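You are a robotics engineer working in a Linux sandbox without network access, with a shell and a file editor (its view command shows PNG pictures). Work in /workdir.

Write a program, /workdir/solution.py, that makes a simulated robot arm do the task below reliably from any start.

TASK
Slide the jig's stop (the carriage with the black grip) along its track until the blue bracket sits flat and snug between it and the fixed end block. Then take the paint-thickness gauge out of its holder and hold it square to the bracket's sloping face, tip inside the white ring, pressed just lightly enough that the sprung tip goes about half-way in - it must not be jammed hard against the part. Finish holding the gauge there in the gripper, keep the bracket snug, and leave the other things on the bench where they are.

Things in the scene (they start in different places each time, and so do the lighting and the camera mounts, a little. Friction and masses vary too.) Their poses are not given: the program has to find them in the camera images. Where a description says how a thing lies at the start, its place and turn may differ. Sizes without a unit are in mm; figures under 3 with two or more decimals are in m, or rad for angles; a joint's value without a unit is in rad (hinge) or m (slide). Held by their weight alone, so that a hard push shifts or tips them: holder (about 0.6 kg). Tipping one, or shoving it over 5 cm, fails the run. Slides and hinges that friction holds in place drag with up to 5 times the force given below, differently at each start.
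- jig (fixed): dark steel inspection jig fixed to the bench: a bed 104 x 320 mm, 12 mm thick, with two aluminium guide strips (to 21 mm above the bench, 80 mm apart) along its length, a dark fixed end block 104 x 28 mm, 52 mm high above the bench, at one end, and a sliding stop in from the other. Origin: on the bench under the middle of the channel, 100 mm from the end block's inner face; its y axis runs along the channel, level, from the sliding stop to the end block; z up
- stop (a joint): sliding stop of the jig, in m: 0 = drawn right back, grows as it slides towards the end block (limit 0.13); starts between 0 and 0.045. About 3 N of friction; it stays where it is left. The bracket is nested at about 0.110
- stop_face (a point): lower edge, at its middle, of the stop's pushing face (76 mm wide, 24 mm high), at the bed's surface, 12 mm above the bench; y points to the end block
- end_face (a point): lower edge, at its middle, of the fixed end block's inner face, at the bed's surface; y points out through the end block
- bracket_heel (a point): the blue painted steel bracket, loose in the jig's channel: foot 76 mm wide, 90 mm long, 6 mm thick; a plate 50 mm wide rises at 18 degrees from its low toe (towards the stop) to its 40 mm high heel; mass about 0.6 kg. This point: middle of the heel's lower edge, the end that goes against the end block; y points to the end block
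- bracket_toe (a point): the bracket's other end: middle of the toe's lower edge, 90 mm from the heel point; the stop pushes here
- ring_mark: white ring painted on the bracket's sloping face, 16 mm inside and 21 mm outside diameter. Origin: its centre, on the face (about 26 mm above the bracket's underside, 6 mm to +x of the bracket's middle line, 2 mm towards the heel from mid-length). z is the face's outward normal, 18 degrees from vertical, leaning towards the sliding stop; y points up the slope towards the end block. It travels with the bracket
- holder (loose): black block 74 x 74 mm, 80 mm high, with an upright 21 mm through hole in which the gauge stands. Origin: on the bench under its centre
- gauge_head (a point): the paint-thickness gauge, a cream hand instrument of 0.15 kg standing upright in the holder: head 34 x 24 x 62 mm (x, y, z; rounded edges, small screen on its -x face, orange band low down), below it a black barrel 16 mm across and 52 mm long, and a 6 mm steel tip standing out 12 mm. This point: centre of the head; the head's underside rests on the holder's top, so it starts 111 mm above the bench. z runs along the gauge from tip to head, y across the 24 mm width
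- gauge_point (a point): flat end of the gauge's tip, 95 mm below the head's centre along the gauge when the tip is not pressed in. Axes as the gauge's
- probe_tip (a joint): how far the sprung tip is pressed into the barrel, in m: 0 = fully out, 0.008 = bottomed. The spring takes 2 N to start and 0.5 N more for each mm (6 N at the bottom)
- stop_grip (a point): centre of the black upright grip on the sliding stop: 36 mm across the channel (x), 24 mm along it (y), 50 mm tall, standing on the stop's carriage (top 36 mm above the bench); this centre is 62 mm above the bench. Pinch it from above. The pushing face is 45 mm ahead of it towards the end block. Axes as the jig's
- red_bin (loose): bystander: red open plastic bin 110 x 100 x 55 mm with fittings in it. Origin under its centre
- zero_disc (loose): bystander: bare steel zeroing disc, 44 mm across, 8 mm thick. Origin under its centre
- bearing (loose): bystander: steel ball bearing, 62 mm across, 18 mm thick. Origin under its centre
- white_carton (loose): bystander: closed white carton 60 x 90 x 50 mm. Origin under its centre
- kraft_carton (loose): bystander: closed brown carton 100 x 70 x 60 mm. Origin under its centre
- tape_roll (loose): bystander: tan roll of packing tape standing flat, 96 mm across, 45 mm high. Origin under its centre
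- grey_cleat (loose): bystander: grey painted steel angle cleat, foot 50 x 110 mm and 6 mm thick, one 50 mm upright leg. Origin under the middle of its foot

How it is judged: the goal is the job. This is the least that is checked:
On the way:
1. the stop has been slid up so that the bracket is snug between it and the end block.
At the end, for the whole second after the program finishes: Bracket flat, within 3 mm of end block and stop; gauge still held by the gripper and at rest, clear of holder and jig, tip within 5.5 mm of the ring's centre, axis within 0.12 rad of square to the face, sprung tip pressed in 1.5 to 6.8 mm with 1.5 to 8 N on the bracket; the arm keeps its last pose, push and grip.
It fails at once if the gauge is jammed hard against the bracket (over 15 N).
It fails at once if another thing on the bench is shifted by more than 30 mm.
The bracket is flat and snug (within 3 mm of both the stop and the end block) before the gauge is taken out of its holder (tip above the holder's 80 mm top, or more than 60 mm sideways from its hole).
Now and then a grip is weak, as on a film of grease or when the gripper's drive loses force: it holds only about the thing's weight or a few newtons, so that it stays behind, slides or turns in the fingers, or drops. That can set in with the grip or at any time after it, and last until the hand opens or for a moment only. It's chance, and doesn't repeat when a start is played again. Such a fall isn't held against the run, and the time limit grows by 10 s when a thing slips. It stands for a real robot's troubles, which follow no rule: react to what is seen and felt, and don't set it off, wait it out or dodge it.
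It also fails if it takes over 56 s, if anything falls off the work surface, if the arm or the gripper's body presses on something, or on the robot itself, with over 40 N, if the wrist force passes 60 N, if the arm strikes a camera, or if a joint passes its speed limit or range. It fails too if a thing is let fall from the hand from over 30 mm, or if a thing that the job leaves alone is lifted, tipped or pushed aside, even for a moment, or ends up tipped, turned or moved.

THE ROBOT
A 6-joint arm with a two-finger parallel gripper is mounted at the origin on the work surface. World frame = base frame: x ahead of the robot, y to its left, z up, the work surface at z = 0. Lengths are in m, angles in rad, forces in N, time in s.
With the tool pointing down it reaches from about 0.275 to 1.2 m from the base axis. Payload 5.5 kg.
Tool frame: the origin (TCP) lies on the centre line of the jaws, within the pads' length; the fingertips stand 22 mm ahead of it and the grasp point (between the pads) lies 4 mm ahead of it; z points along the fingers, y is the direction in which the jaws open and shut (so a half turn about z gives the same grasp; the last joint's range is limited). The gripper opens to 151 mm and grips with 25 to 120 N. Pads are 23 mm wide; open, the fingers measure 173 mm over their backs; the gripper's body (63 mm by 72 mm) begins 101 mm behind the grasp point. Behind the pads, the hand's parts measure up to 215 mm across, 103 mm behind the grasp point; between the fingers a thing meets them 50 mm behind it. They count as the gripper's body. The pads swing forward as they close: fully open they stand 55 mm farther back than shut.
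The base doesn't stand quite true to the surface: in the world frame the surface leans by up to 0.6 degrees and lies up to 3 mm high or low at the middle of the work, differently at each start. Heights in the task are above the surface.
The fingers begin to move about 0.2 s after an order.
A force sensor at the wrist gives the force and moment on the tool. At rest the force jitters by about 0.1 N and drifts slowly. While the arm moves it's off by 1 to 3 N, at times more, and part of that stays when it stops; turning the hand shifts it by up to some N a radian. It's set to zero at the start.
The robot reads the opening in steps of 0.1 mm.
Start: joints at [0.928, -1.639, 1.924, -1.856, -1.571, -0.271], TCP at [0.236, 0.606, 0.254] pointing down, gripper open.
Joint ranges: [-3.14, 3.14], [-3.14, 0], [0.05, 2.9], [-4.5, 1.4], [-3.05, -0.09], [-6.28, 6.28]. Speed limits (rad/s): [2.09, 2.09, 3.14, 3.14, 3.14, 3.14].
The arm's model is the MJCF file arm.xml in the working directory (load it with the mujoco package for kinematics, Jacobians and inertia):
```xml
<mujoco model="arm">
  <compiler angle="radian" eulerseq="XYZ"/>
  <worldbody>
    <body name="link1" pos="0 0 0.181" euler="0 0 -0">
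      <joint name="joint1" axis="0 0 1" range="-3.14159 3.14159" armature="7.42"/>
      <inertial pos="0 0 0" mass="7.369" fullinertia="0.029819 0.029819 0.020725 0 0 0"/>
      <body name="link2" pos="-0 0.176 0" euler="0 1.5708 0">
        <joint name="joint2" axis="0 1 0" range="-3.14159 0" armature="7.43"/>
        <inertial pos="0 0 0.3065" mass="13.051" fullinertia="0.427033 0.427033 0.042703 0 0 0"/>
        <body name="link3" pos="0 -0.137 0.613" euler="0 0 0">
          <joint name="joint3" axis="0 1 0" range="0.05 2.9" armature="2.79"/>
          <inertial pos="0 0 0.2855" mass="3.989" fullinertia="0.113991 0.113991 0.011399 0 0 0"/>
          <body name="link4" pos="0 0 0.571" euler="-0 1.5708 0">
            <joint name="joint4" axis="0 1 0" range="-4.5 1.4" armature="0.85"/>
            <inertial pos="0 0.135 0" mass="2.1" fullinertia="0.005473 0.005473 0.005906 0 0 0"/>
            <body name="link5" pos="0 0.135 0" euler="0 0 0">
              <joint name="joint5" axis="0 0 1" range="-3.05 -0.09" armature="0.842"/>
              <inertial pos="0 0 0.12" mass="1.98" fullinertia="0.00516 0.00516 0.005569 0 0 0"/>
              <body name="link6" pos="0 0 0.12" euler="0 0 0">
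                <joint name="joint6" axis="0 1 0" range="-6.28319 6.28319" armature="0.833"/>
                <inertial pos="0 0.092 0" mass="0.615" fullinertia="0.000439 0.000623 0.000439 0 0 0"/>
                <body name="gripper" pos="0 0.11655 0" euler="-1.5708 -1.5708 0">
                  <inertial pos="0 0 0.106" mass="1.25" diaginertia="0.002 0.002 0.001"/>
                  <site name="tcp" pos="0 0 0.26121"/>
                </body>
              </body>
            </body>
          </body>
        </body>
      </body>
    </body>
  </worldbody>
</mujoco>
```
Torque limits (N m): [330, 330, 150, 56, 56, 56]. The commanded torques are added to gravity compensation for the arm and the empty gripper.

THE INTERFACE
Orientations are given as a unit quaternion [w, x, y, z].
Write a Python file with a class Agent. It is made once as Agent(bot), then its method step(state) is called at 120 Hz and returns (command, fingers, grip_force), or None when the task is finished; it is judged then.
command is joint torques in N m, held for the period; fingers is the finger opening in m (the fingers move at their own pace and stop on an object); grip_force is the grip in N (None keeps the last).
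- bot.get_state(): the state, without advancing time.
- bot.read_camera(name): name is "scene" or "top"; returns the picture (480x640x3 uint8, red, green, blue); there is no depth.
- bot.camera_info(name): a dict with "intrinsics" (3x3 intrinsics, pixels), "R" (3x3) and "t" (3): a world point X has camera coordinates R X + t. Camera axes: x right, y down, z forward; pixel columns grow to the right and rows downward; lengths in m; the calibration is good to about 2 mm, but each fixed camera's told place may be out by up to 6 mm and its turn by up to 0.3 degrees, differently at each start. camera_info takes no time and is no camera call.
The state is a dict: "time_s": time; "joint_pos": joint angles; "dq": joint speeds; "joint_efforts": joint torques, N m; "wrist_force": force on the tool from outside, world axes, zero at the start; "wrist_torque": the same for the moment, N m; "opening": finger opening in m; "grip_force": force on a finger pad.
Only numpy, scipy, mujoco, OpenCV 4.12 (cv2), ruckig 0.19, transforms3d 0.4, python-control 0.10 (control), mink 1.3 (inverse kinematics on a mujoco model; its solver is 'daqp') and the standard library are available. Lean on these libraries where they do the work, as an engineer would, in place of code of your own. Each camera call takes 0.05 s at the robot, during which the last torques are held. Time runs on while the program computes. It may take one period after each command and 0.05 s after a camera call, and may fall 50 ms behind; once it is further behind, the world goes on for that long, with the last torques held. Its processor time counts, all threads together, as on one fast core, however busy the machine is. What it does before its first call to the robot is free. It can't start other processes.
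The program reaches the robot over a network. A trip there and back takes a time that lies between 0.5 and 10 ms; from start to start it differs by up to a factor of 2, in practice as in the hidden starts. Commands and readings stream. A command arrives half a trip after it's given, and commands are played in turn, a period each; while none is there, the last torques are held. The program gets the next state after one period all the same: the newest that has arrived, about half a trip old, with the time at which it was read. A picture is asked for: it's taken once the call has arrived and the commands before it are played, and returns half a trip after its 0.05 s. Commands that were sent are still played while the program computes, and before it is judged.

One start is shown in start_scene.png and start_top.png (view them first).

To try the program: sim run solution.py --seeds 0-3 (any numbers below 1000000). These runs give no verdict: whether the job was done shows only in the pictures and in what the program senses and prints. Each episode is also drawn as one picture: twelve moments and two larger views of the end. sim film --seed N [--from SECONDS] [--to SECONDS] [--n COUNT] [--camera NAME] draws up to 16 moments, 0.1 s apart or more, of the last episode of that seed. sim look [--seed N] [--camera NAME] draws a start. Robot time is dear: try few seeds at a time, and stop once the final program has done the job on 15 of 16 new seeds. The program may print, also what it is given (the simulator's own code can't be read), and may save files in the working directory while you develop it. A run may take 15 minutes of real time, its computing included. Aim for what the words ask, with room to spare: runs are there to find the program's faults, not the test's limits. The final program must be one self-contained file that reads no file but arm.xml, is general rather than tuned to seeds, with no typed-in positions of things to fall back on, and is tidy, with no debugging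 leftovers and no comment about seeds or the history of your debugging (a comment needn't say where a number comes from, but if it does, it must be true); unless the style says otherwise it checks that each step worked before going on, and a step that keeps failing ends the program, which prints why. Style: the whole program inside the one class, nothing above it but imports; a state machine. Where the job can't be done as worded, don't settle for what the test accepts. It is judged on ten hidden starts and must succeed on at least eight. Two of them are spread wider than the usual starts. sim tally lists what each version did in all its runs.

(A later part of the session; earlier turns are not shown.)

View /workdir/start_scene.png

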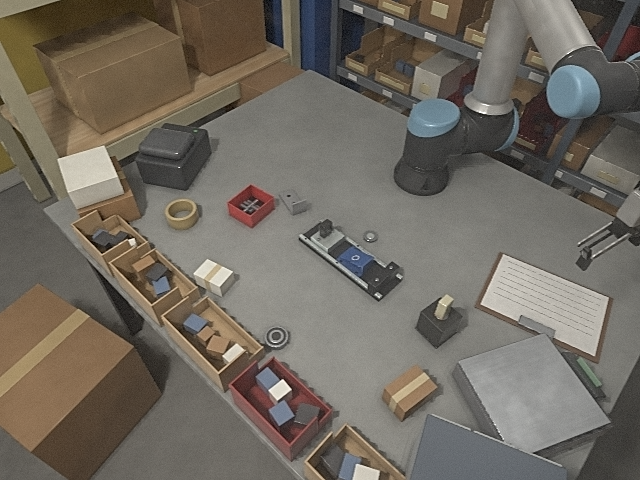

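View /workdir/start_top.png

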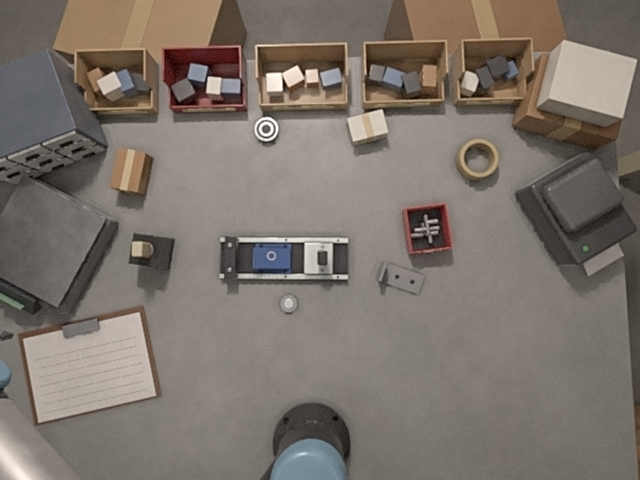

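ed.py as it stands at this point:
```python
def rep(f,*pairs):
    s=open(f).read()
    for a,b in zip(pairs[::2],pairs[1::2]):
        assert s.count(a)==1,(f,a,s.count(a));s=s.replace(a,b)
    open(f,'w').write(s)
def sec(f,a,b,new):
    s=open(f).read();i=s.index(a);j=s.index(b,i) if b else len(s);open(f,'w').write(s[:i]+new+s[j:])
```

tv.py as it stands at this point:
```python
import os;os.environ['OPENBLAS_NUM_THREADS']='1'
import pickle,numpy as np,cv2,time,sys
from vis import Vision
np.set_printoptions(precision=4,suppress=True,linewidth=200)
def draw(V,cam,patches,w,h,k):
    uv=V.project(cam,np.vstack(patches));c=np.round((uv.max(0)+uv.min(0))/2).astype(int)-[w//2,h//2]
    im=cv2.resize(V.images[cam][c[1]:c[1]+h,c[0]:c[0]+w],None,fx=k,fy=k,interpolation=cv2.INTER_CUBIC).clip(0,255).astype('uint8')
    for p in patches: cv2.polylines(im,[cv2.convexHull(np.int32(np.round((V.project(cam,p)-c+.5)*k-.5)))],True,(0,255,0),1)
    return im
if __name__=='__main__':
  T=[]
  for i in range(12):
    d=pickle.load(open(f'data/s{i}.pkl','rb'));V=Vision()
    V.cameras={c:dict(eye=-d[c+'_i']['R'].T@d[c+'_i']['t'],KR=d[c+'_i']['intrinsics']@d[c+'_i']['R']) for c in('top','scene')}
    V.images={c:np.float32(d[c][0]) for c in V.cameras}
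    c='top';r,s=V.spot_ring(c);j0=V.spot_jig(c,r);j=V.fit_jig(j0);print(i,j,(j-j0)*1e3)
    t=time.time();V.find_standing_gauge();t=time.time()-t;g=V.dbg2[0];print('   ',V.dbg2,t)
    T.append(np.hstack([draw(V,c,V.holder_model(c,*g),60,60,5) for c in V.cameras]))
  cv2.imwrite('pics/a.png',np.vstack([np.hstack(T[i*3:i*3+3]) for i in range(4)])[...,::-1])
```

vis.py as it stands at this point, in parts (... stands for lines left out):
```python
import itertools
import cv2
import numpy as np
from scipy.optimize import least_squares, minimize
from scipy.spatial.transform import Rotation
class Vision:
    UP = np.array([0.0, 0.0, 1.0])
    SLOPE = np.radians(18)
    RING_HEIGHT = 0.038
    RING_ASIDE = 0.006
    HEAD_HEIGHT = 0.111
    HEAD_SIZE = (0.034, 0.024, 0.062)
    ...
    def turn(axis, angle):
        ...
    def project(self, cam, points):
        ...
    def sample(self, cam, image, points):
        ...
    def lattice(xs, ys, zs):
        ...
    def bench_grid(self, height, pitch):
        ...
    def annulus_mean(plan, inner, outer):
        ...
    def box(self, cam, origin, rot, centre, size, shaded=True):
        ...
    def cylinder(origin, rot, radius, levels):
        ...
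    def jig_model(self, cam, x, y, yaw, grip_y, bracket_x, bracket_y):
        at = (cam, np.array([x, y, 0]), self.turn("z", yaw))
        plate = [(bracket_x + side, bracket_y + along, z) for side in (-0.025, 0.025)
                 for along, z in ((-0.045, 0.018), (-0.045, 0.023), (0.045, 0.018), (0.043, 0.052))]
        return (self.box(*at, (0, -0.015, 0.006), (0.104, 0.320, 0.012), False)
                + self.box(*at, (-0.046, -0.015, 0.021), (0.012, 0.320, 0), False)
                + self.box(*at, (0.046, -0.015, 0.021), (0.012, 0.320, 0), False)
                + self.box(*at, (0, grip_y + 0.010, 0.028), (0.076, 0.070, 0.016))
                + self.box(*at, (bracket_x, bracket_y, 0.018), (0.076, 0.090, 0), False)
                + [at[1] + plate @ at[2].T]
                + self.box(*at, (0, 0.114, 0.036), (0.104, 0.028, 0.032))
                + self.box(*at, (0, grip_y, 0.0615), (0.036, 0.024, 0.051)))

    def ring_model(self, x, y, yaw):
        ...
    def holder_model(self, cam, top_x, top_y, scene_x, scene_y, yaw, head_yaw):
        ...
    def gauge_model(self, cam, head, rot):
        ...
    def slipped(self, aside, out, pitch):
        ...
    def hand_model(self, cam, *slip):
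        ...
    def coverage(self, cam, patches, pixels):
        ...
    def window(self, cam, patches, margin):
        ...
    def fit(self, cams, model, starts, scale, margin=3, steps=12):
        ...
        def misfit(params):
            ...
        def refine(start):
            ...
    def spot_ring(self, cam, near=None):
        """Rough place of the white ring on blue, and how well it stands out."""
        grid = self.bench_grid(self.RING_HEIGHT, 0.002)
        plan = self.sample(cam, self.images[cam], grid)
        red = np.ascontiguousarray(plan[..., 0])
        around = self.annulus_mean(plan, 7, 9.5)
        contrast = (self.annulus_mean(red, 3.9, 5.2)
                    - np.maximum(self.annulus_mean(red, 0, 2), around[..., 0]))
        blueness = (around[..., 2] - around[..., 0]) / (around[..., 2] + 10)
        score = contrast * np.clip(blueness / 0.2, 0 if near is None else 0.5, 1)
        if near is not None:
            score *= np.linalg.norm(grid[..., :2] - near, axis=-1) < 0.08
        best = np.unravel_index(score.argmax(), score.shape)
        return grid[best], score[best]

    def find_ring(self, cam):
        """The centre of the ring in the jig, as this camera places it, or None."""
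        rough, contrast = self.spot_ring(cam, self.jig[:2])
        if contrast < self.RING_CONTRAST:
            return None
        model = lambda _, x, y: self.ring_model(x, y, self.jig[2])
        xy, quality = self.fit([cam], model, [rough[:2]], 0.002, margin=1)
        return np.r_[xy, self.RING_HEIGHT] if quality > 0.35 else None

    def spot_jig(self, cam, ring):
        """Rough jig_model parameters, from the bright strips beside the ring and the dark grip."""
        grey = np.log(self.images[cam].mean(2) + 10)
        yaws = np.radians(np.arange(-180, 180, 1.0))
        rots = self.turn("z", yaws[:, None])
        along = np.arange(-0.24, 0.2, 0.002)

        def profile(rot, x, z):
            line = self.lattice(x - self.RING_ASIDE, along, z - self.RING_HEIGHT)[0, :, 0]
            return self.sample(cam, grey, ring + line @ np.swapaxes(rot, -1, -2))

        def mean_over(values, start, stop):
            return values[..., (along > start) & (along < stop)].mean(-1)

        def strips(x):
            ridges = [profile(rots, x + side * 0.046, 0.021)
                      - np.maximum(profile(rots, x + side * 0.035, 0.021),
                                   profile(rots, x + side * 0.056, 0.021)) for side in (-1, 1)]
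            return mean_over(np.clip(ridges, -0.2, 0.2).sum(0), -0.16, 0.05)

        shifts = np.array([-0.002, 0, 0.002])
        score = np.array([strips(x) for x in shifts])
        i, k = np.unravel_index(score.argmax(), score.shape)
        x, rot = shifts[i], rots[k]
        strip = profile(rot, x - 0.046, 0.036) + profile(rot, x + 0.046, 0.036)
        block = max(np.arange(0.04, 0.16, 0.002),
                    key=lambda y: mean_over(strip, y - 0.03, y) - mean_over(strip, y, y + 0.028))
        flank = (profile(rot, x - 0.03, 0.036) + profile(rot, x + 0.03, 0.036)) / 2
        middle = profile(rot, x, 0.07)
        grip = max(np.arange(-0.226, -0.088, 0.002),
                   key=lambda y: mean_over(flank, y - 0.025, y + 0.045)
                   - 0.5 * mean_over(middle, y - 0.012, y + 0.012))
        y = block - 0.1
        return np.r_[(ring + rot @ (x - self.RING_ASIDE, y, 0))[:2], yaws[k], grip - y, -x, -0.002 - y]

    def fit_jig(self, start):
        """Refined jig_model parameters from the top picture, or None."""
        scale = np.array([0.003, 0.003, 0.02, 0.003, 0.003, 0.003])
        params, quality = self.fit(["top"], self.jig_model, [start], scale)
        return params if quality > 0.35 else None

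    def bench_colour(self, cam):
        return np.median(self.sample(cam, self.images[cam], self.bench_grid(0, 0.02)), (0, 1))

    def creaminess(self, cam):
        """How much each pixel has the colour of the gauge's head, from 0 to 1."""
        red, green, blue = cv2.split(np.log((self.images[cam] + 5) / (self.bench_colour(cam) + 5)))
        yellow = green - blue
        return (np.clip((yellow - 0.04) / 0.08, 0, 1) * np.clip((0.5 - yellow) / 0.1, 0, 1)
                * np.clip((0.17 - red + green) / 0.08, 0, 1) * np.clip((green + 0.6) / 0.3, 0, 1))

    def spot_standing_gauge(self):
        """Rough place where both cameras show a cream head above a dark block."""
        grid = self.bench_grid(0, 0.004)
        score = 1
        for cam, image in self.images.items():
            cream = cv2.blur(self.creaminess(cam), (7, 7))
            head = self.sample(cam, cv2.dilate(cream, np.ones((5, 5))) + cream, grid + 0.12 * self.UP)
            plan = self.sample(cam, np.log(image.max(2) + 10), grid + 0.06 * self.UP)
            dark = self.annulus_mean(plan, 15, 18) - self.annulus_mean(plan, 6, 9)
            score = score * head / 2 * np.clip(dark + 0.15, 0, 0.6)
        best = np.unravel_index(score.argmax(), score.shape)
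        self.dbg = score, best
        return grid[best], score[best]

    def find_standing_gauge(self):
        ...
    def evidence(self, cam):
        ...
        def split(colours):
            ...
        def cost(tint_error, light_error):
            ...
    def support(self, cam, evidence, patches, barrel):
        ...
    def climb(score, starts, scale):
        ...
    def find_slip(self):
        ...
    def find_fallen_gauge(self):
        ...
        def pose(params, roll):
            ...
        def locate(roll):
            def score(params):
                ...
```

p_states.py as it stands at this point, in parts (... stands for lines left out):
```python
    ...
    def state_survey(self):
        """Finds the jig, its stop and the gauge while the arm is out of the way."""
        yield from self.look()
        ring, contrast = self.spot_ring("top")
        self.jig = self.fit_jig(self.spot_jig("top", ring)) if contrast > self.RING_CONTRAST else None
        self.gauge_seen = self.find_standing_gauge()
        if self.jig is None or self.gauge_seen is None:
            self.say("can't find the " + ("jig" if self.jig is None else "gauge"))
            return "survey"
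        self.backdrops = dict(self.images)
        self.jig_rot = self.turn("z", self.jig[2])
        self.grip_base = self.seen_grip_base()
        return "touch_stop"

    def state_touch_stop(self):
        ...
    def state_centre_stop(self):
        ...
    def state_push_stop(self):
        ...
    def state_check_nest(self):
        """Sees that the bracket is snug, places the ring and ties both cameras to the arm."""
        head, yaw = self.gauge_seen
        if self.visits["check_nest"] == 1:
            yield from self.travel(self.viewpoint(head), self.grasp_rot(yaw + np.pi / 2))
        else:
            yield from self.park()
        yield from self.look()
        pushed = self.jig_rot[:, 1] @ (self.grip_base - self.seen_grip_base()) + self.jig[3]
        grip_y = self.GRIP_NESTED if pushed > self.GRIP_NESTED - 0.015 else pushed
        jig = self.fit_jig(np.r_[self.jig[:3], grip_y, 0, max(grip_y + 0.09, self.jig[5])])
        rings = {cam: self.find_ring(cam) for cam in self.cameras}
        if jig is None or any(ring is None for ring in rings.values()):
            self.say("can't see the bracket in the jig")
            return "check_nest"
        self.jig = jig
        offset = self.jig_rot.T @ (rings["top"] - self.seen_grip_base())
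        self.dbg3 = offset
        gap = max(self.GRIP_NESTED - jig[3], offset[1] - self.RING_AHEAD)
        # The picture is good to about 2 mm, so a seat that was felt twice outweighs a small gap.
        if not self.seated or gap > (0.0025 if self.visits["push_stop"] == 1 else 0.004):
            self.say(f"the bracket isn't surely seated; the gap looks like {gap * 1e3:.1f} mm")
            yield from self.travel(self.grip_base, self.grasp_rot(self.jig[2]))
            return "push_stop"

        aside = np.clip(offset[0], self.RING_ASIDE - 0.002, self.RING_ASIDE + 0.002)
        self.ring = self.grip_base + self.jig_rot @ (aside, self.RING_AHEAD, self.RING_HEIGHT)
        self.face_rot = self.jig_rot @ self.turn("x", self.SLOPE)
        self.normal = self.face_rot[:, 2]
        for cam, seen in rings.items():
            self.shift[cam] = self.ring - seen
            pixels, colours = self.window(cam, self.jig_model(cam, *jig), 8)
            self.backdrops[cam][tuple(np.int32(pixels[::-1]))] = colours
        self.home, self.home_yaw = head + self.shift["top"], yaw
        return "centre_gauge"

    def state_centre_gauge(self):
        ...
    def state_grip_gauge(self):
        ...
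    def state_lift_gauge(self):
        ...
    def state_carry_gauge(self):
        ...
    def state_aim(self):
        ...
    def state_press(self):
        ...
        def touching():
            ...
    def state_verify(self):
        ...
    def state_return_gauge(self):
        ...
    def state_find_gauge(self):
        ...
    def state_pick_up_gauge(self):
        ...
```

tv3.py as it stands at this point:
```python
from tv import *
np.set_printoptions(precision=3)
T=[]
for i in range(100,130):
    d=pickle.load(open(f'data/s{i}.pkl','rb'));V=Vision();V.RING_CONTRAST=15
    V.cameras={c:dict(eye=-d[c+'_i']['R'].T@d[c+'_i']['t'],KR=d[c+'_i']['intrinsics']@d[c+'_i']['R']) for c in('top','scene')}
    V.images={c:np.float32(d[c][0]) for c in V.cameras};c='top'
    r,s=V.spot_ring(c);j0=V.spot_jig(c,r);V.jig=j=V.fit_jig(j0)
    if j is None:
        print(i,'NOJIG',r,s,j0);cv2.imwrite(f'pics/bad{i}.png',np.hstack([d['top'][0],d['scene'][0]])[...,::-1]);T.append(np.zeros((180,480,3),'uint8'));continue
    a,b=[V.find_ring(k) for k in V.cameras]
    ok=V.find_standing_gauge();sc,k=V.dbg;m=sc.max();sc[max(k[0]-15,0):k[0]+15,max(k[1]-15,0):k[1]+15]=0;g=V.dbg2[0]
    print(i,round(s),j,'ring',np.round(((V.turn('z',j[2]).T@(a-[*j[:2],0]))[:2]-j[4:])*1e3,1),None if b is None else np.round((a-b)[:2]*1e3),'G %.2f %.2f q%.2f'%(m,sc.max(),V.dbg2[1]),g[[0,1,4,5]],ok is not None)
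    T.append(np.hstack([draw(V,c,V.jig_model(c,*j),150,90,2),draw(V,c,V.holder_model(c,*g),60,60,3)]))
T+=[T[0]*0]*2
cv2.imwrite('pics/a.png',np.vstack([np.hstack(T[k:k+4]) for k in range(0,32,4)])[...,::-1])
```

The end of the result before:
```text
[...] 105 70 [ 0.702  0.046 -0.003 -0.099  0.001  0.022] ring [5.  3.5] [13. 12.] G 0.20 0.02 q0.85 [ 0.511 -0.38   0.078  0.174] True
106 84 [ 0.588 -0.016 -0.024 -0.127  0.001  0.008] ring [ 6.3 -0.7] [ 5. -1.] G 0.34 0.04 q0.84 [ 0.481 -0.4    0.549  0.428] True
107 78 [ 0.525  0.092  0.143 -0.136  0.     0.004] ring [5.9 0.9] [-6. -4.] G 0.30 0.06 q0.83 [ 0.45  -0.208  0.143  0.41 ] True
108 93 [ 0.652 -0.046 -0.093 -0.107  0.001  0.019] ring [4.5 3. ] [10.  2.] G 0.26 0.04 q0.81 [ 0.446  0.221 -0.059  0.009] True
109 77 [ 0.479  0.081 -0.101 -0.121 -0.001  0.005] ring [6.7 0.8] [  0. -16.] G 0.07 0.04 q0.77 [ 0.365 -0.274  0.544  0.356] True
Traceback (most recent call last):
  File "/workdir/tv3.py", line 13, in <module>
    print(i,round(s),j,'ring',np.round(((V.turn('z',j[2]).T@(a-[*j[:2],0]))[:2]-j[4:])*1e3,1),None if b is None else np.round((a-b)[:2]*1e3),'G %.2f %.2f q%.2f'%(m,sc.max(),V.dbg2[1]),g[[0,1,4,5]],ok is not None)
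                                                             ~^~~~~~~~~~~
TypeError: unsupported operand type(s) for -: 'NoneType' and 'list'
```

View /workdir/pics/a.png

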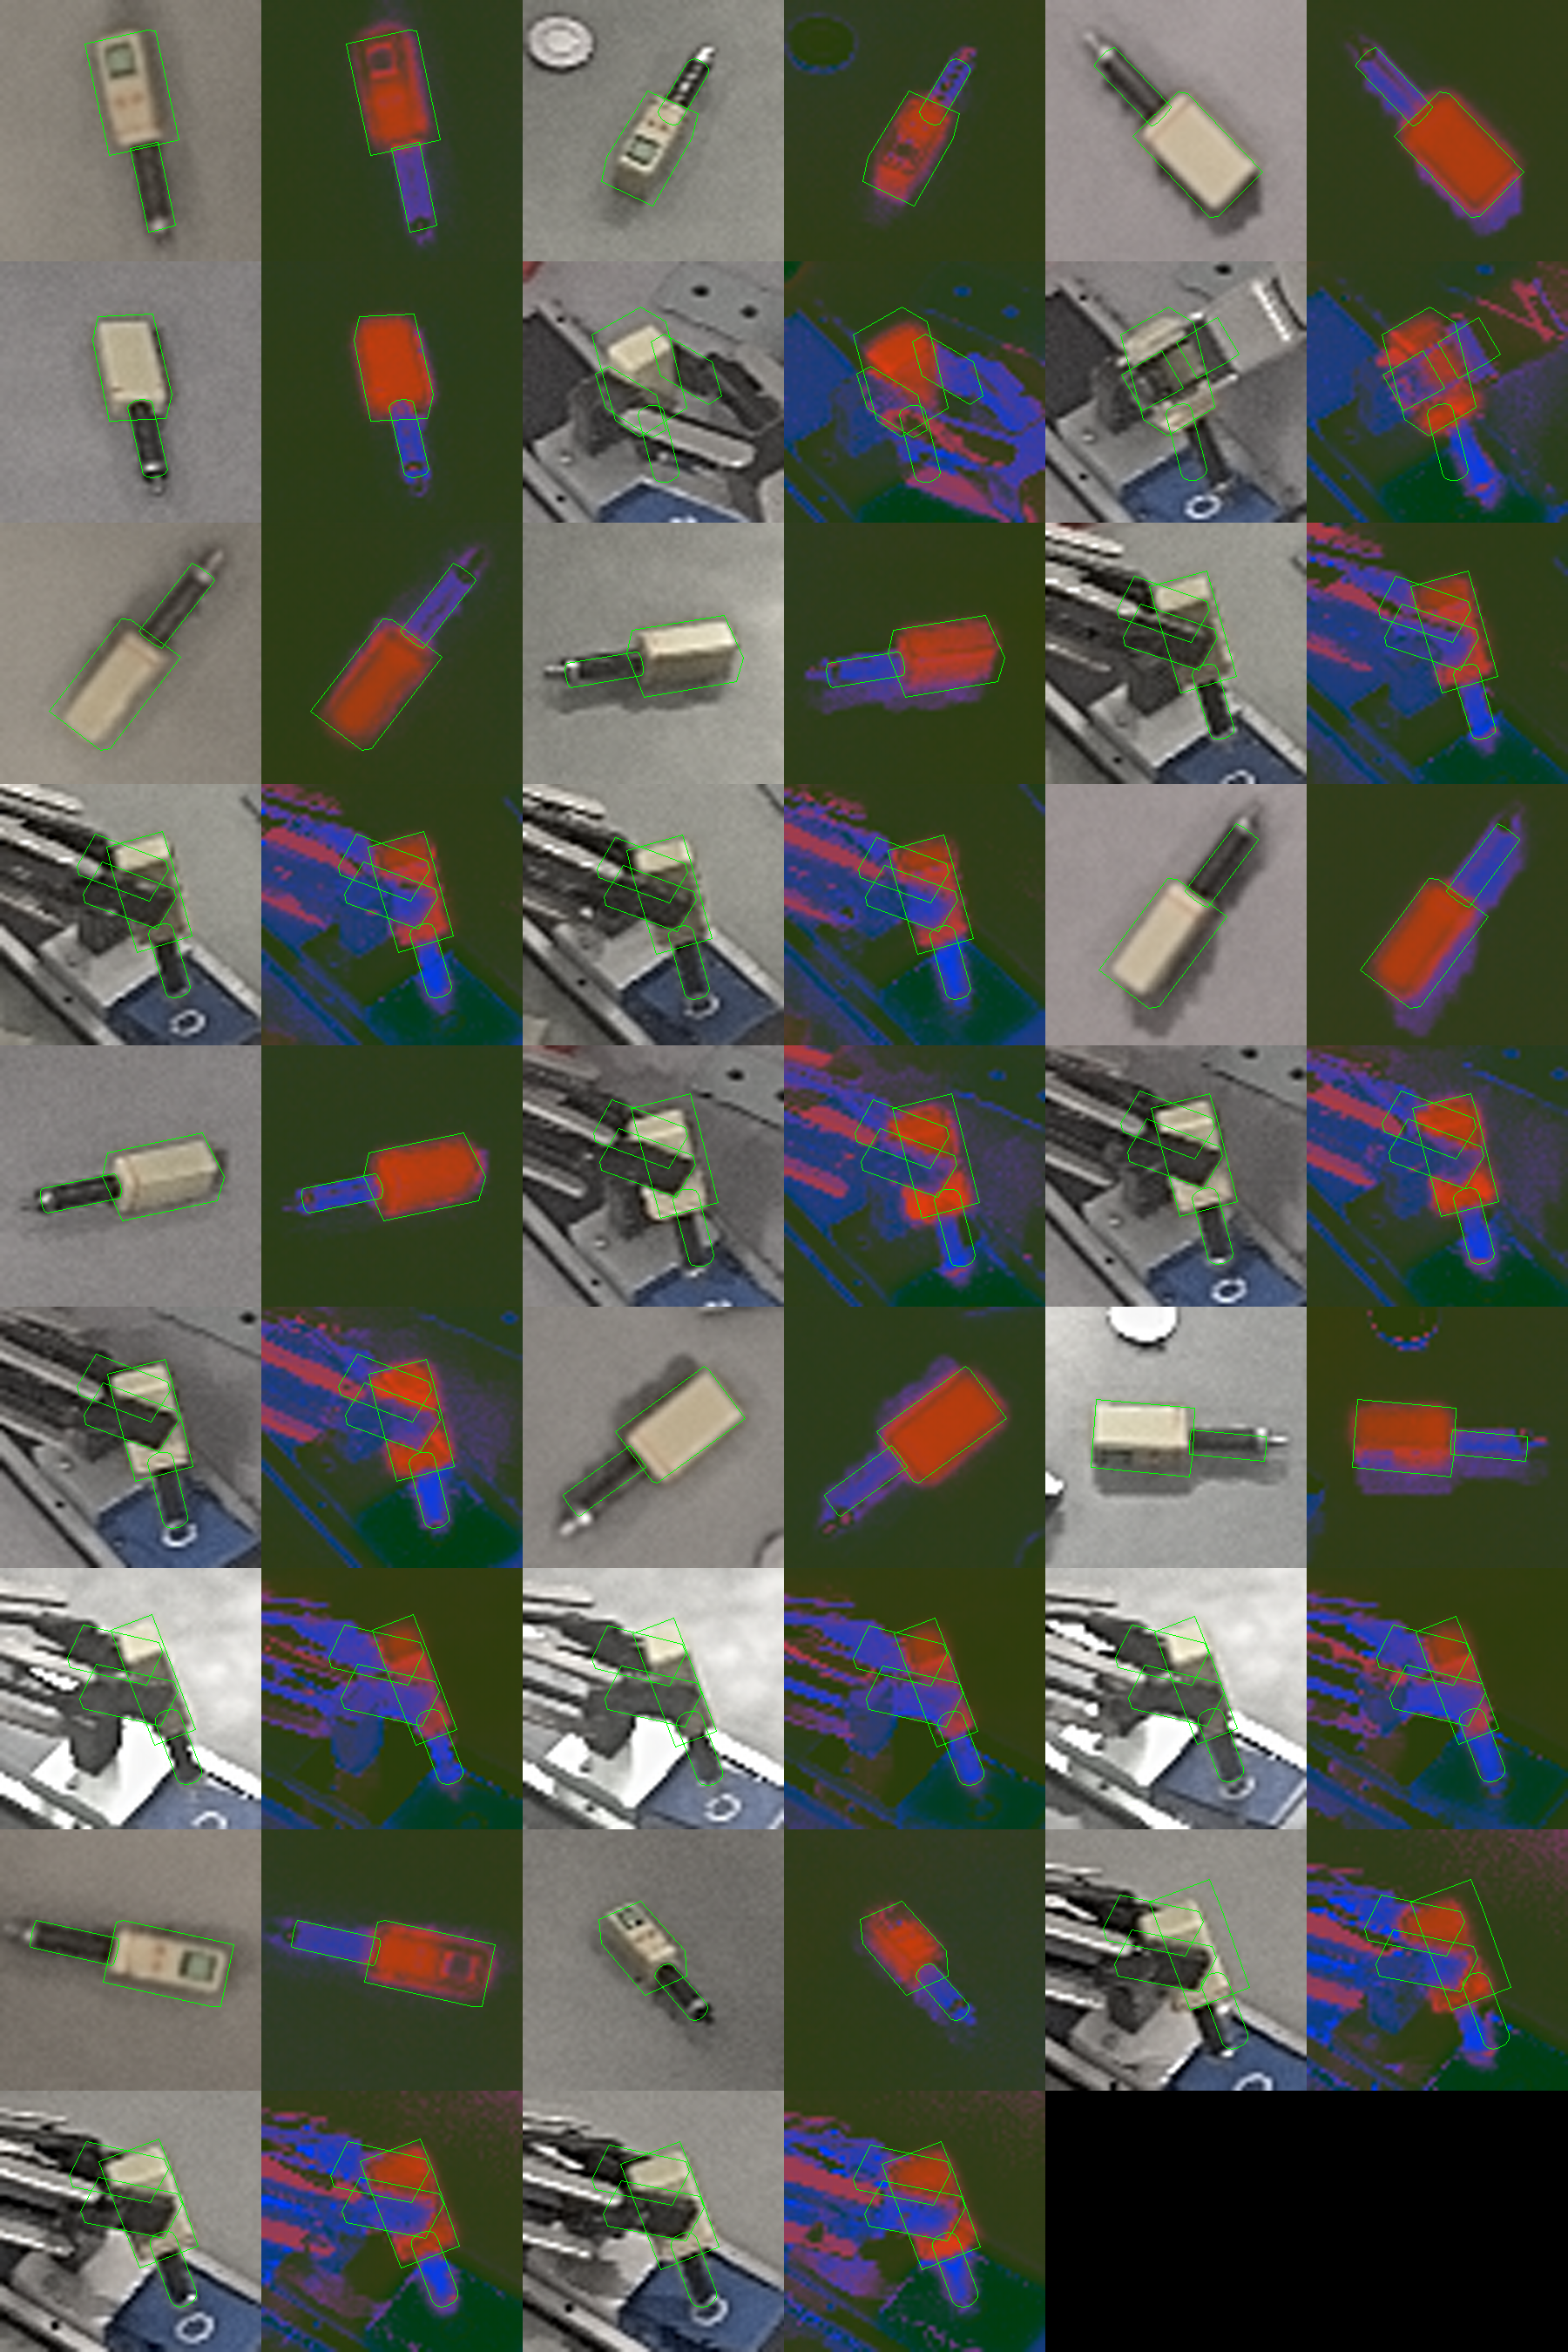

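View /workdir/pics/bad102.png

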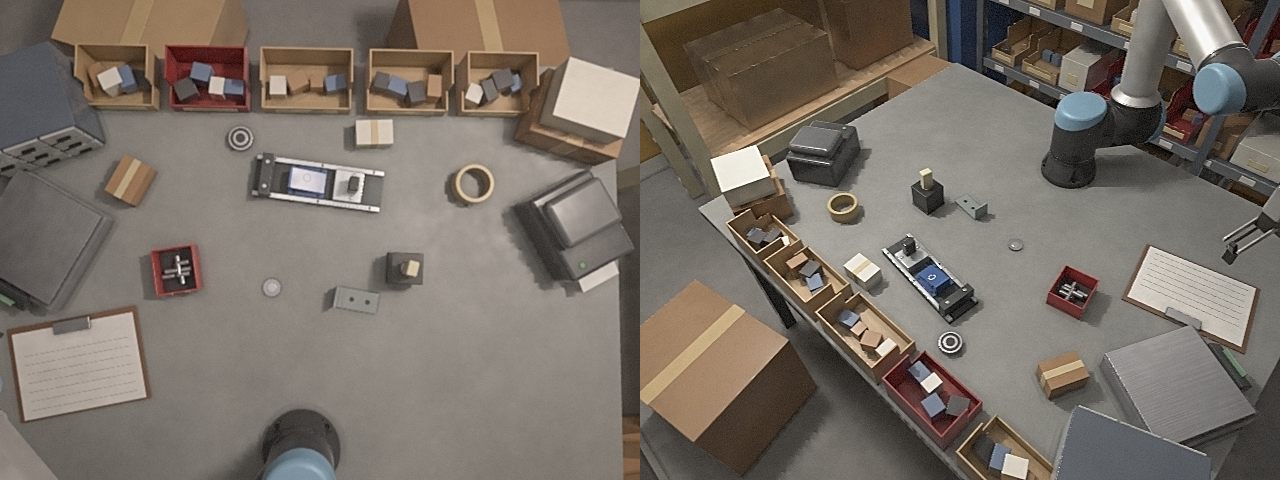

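```bash
cd /workdir; rm pics/a.png; python - <<'E'
from ed import *
sec('vis.py','    def find_ring','    def creaminess'.replace('creaminess','bench_colour'),'''    def find_ring(self, cam):
        """The centre of the ring in the jig, as this camera places it, or None."""
        rough, contrast = self.spot_ring(cam, self.ring_of(self.jig))
        if contrast > self.RING_CONTRAST:
            model = lambda _, x, y: self.ring_model(x, y, self.jig[2])
            xy, quality = self.fit([cam], model, [rough[:2]], 0.002, margin=1)
            if quality > 0.5:
                return np.r_[xy, self.RING_HEIGHT]
        # Glare on the sloping face can wash the ring out; the whole jig's outline then places it.
        model = lambda _, x, y: self.jig_model(cam, x, y, *self.jig[2:])
        starts = self.jig[:2] + self.lattice([-0.006, 0.006], [-0.006, 0.006], 0).reshape(-1, 3)[:, :2]
        xy, quality = self.fit([cam], model, starts, 0.002)
        return self.ring_of(np.r_[xy, self.jig[2:]]) if quality > 0.3 else None

    def ring_of(self, jig):
        inside = (jig[4] + self.RING_ASIDE, jig[5] + 0.002, self.RING_HEIGHT)
        return np.r_[jig[:2], 0] + self.turn("z", jig[2]) @ inside

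    def spot_jig(self, ring):
        """Rough jig_model parameters, from the bright strips near the ring, the dark end block
        that covers them and the bright carriage, all in the top picture."""
        grey = np.log(self.images["top"].mean(2) + 10)

        def shade(rot, x, start, stop, z):
            """Mean brightness of a line along the jig, its place given from the ring."""
            line = self.lattice(x, np.linspace(start, stop, 16), z - self.RING_HEIGHT)[0, :, 0]
            return self.sample("top", grey, ring + line @ np.swapaxes(rot, -1, -2))

        def strips(x):
            inner, strip, outer = (np.array([shade(rots, x + side * reach, -0.17, 0.05, 0.021)
                                             for side in (-1, 1)]) for reach in (0.035, 0.046, 0.056))
            return (np.clip(strip - inner, -0.3, 0.3) + np.clip(strip - outer, -0.2, 0.2)).sum((0, 2))

        yaws, shifts = np.radians(np.arange(-180, 180)), np.arange(-0.026, 0.015, 0.002)
        rots = self.turn("z", yaws[:, None])
        score = np.array([strips(x) for x in shifts])
        i, k = np.unravel_index(score.argmax(), score.shape)

        def pair(reach, start, stop, z):
            return np.mean([shade(rots[k], shifts[i] + side * reach, start, stop, z) for side in (-1, 1)])

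        y = max(np.arange(-0.07, 0.04, 0.002), key=lambda y: pair(0.046, y + 0.07, y + 0.1, 0.036)
                - pair(0.046, y + 0.1, y + 0.128, 0.036))
        grip = max(y + np.arange(-0.16, -0.03, 0.002), key=lambda g: pair(0.03, g - 0.025, g + 0.045, 0.036)
                   - 0.5 * pair(0.005, g - 0.012, g + 0.012, 0.07))
        return np.r_[(ring + rots[k] @ (shifts[i], y, 0))[:2], yaws[k], grip - y, 0, -0.002 - y]

    def fit_jig(self, start):
        """Refined jig_model parameters from the top picture, or None."""
        scale = np.array([0.003, 0.003, 0.02, 0.003, 0.003, 0.003])
        params, quality = self.fit(["top"], self.jig_model, [start], scale, steps=20)
        return params if quality > 0.35 else None

    def find_jig(self):
        """The jig around the ring, which glare may hide from one of the cameras, or None."""
        for cam in self.cameras:
            ring, contrast = self.spot_ring(cam)
            jig = self.fit_jig(self.spot_jig(ring)) if contrast > self.RING_CONTRAST else None
            if jig is not None:
                return jig
        return None

'''.replace('Mean brightness of a line along','Brightness on a line along'))
rep('vis.py','grid[..., :2] - near, axis=-1) < 0.08','grid - near, axis=-1) < 0.035',
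'''                + [at[1] + plate @ at[2].T]
''','''                + [wedge, wedge[1::2]]
''','''        return (self.box(*at, (0, -0.015, 0.006)''','''        wedge = at[1] + plate @ at[2].T
        return (self.box(*at, (0, -0.015, 0.006)''')
rep('p_states.py','''        ring, contrast = self.spot_ring("top")
        self.jig = self.fit_jig(self.spot_jig("top", ring)) if contrast > self.RING_CONTRAST else None
''','''        self.jig = self.find_jig()
''','''        rings = {cam''','''        if jig is not None:
            self.jig = jig
        rings = {cam''','''        self.jig = jig
        offset''','        offset')
E
cat > tv3.py <<'E'
from tv import *
np.set_printoptions(precision=3)
T=[];mm=lambda v:np.round(v*1e3,1)
for i in list(range(100,130))+[8,5]:
    d=pickle.load(open(f'data/s{i}.pkl','rb'));V=Vision();V.RING_CONTRAST=15
    V.cameras={c:dict(eye=-d[c+'_i']['R'].T@d[c+'_i']['t'],KR=d[c+'_i']['intrinsics']@d[c+'_i']['R']) for c in('top','scene')}
    V.images={c:np.float32(d[c][0]) for c in V.cameras};c='top'
    t=time.time();V.jig=j=V.find_jig();t=time.time()-t;j2=V.fit_jig(V.spot_jig(V.spot_ring('scene')[0]))
    a,b=[V.find_ring(k) for k in V.cameras];V.RING_CONTRAST=1e3;a2,b2=[V.find_ring(k) for k in V.cameras]
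    ok=V.find_standing_gauge();sc,k=V.dbg;m=sc.max();sc[max(k[0]-15,0):k[0]+15,max(k[1]-15,0):k[1]+15]=0;g,q=V.dbg2[:2] if ok else (np.array([.5,0,.5,0,0,0]),0)
    print(i,[round(V.spot_ring(k)[1]) for k in V.cameras],j[:4],'%.2fs'%t,'viaScene',None if j2 is None else mm(abs(j2-j)[:4].max()),'fb',mm(a2-a)[:2],None if b2 is None else mm(b2-b)[:2],'G %.2f %.2f q%.2f'%(m,sc.max(),q),round(g[5]-g[4],2))
    T.append(np.hstack([draw(V,c,V.jig_model(c,*j),150,90,2),draw(V,c,V.holder_model(c,*g),60,60,3)]))
cv2.imwrite('pics/a.png',np.vstack([np.hstack(T[k:k+4]) for k in range(0,32,4)])[...,::-1])
E
python tv3.py
```

View /workdir/pics/a.png

```text
100 [39, 65] [ 0.624  0.035 -0.273 -0.113] 0.40s viaScene 0.0 fb [0.1 1.3] [1.4 2.1] G 0.22 0.05 q0.83 0.26
101 [72, 66] [ 0.535  0.045  0.057 -0.103] 0.23s viaScene 0.0 fb [-0.5  0.9] [ 0.2 -0.4] G 0.25 0.09 q0.77 -0.11
102 [4, 73] [ 0.663 -0.012 -0.121 -0.102] 0.38s viaScene 0.0 fb [0. 0.] [0.4 0.8] G 0.12 0.02 q0.74 -0.24
103 [73, 84] [ 0.506  0.113  0.224 -0.112] 0.30s viaScene 0.0 fb [-1.   1.5] [0.4 3.5] G 0.27 0.06 q0.80 -0.27
104 [65, 74] [ 0.582  0.118 -0.219 -0.117] 0.33s viaScene 0.0 fb [-0.2  0.7] [ 0.5 -0. ] G 0.15 0.06 q0.77 -0.05
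105 [70, 87] [ 0.702  0.064 -0.002 -0.118] 0.25s viaScene 0.1 fb [ 0.3 -0.7] [1.3 0.1] G 0.20 0.02 q0.85 0.1
106 [84, 84] [ 0.588 -0.016 -0.024 -0.127] 0.27s viaScene 0.0 fb [-0.4  2.8] [0.8 4.7] G 0.34 0.04 q0.84 -0.12
107 [78, 82] [ 0.525  0.092  0.143 -0.136] 0.30s viaScene 0.0 fb [-0.4  0.9] [0.6 1.7] G 0.30 0.06 q0.83 0.27
108 [93, 90] [ 0.653 -0.031 -0.093 -0.121] 0.56s viaScene 3.7 fb [1.2 0.1] [2. 3.] G 0.26 0.04 q0.81 0.07
109 [77, 82] [ 0.479  0.081 -0.101 -0.121] 0.31s viaScene 0.1 fb [-0.7  1.1] [0.2 0. ] G 0.07 0.04 q0.77 -0.19
110 [3, 97] [ 0.578  0.069  0.003 -0.141] 0.33s viaScene 0.0 fb [0. 0.] [0.6 1.4] G 0.23 0.04 q0.82 0.19
111 [77, 44] [ 0.518  0.026  0.092 -0.135] 0.32s viaScene 0.7 fb [-0.8  0.9] [0.2 0.6] G 0.21 0.03 q0.74 0.0
112 [75, 66] [ 0.622  0.015 -0.287 -0.128] 0.42s viaScene 0.5 fb [2.5 1.9] [3.7 3.6] G 0.22 0.03 q0.83 -0.08
113 [72, 92] [ 0.551  0.058  0.065 -0.143] 0.25s viaScene 0.0 fb [-0.5  0.9] [0.5 1.8] G 0.19 0.05 q0.84 -0.18
114 [83, 91] [ 0.492 -0.028  0.125 -0.104] 0.24s viaScene 0.0 fb [0.3 2.4] [2.  3.5] G 0.21 0.02 q0.83 0.2
115 [89, 82] [ 0.499 -0.067 -2.946 -0.183] 0.36s viaScene 3141.0 fb [-10.5  -4.6] [0. 0.] G 0.12 0.03 q0.80 -0.04
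116 [72, 81] [ 0.515 -0.057  0.27  -0.13 ] 0.44s viaScene 0.7 fb [-0.7  2.3] [0.6 3. ] G 0.15 0.04 q0.82 0.13
117 [75, 73] [ 0.531  0.043 -0.086 -0.138] 0.27s viaScene 0.5 fb [0.7 1.2] [2.6 2.5] G 0.08 0.04 q0.75 -0.22
118 [70, 69] [ 0.58   0.156 -0.168 -0.124] 0.43s viaScene 0.1 fb [0.  2.7] [1.3 4.1] G 0.15 0.03 q0.81 0.24
119 [89, 90] [ 0.517 -0.056 -0.214 -0.12 ] 0.33s viaScene 0.0 fb [-0.2  1.6] [1. 2.] G 0.14 0.06 q0.80 -0.24
120 [77, 73] [ 0.581 -0.069  0.092 -0.1  ] 0.34s viaScene 0.1 fb [-0.5  1. ] [-0.3  1.1] G 0.17 0.05 q0.78 -0.21
121 [77, 83] [ 0.523  0.107  0.049 -0.134] 0.19s viaScene 0.2 fb [0.6 2.1] [1.8 3.8] G 0.19 0.03 q0.87 -0.1
122 [63, 79] [ 0.529  0.005 -0.175 -0.103] 0.32s viaScene 0.1 fb [0.3 3.4] [1.5 4.3] G 0.11 0.02 q0.74 0.15
123 [67, 73] [ 0.581 -0.004 -0.187 -0.107] 0.28s viaScene 0.9 fb [1.1 2.6] [2.4 4.1] G 0.19 0.02 q0.73 -0.21
124 [35, 77] [ 0.503  0.102  0.147 -0.129] 0.49s viaScene 0.0 fb [-0.4  0.5] [1.  1.1] G 0.18 0.03 q0.75 -0.23
125 [67, 73] [ 0.524  0.122 -0.19  -0.13 ] 0.26s viaScene 0.0 fb [0.5 3.2] [1.6 4.7] G 0.12 0.02 q0.83 -0.2
126 [70, 76] [ 0.55   0.041  0.29  -0.12 ] 0.21s viaScene 0.1 fb [-0.   2.6] [0.9 4. ] G 0.20 0.04 q0.86 0.29
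127 [75, 85] [ 0.55   0.011  0.246 -0.133] 0.32s viaScene 0.1 fb [0.4 2.5] [1.1 3.5] G 0.20 0.03 q0.82 0.02
128 [77, 73] [ 0.651  0.049 -0.056 -0.122] 0.25s viaScene 0.0 fb [0.4 1.7] [1.3 1.9] G 0.25 0.03 q0.80 0.26
129 [85, 79] [ 0.473 -0.105  0.239 -0.105] 0.18s viaScene 0.1 fb [-0.9  1. ] [0.1 0.4] G 0.19 0.07 q0.78 0.13
8 [83, 59] [ 0.634 -0.007  0.17  -0.139] 0.38s viaScene 0.2 fb [-1.1  0.8] [-0.   0.4] G 0.21 0.07 q0.80 -0.2
5 [79, 103] [ 0.586  0.144 -0.13  -0.14 ] 0.42s viaScene 0.3 fb [-0.5  2.5] [1.5 4.5] G 0.17 0.05 q0.74 -0.1
```

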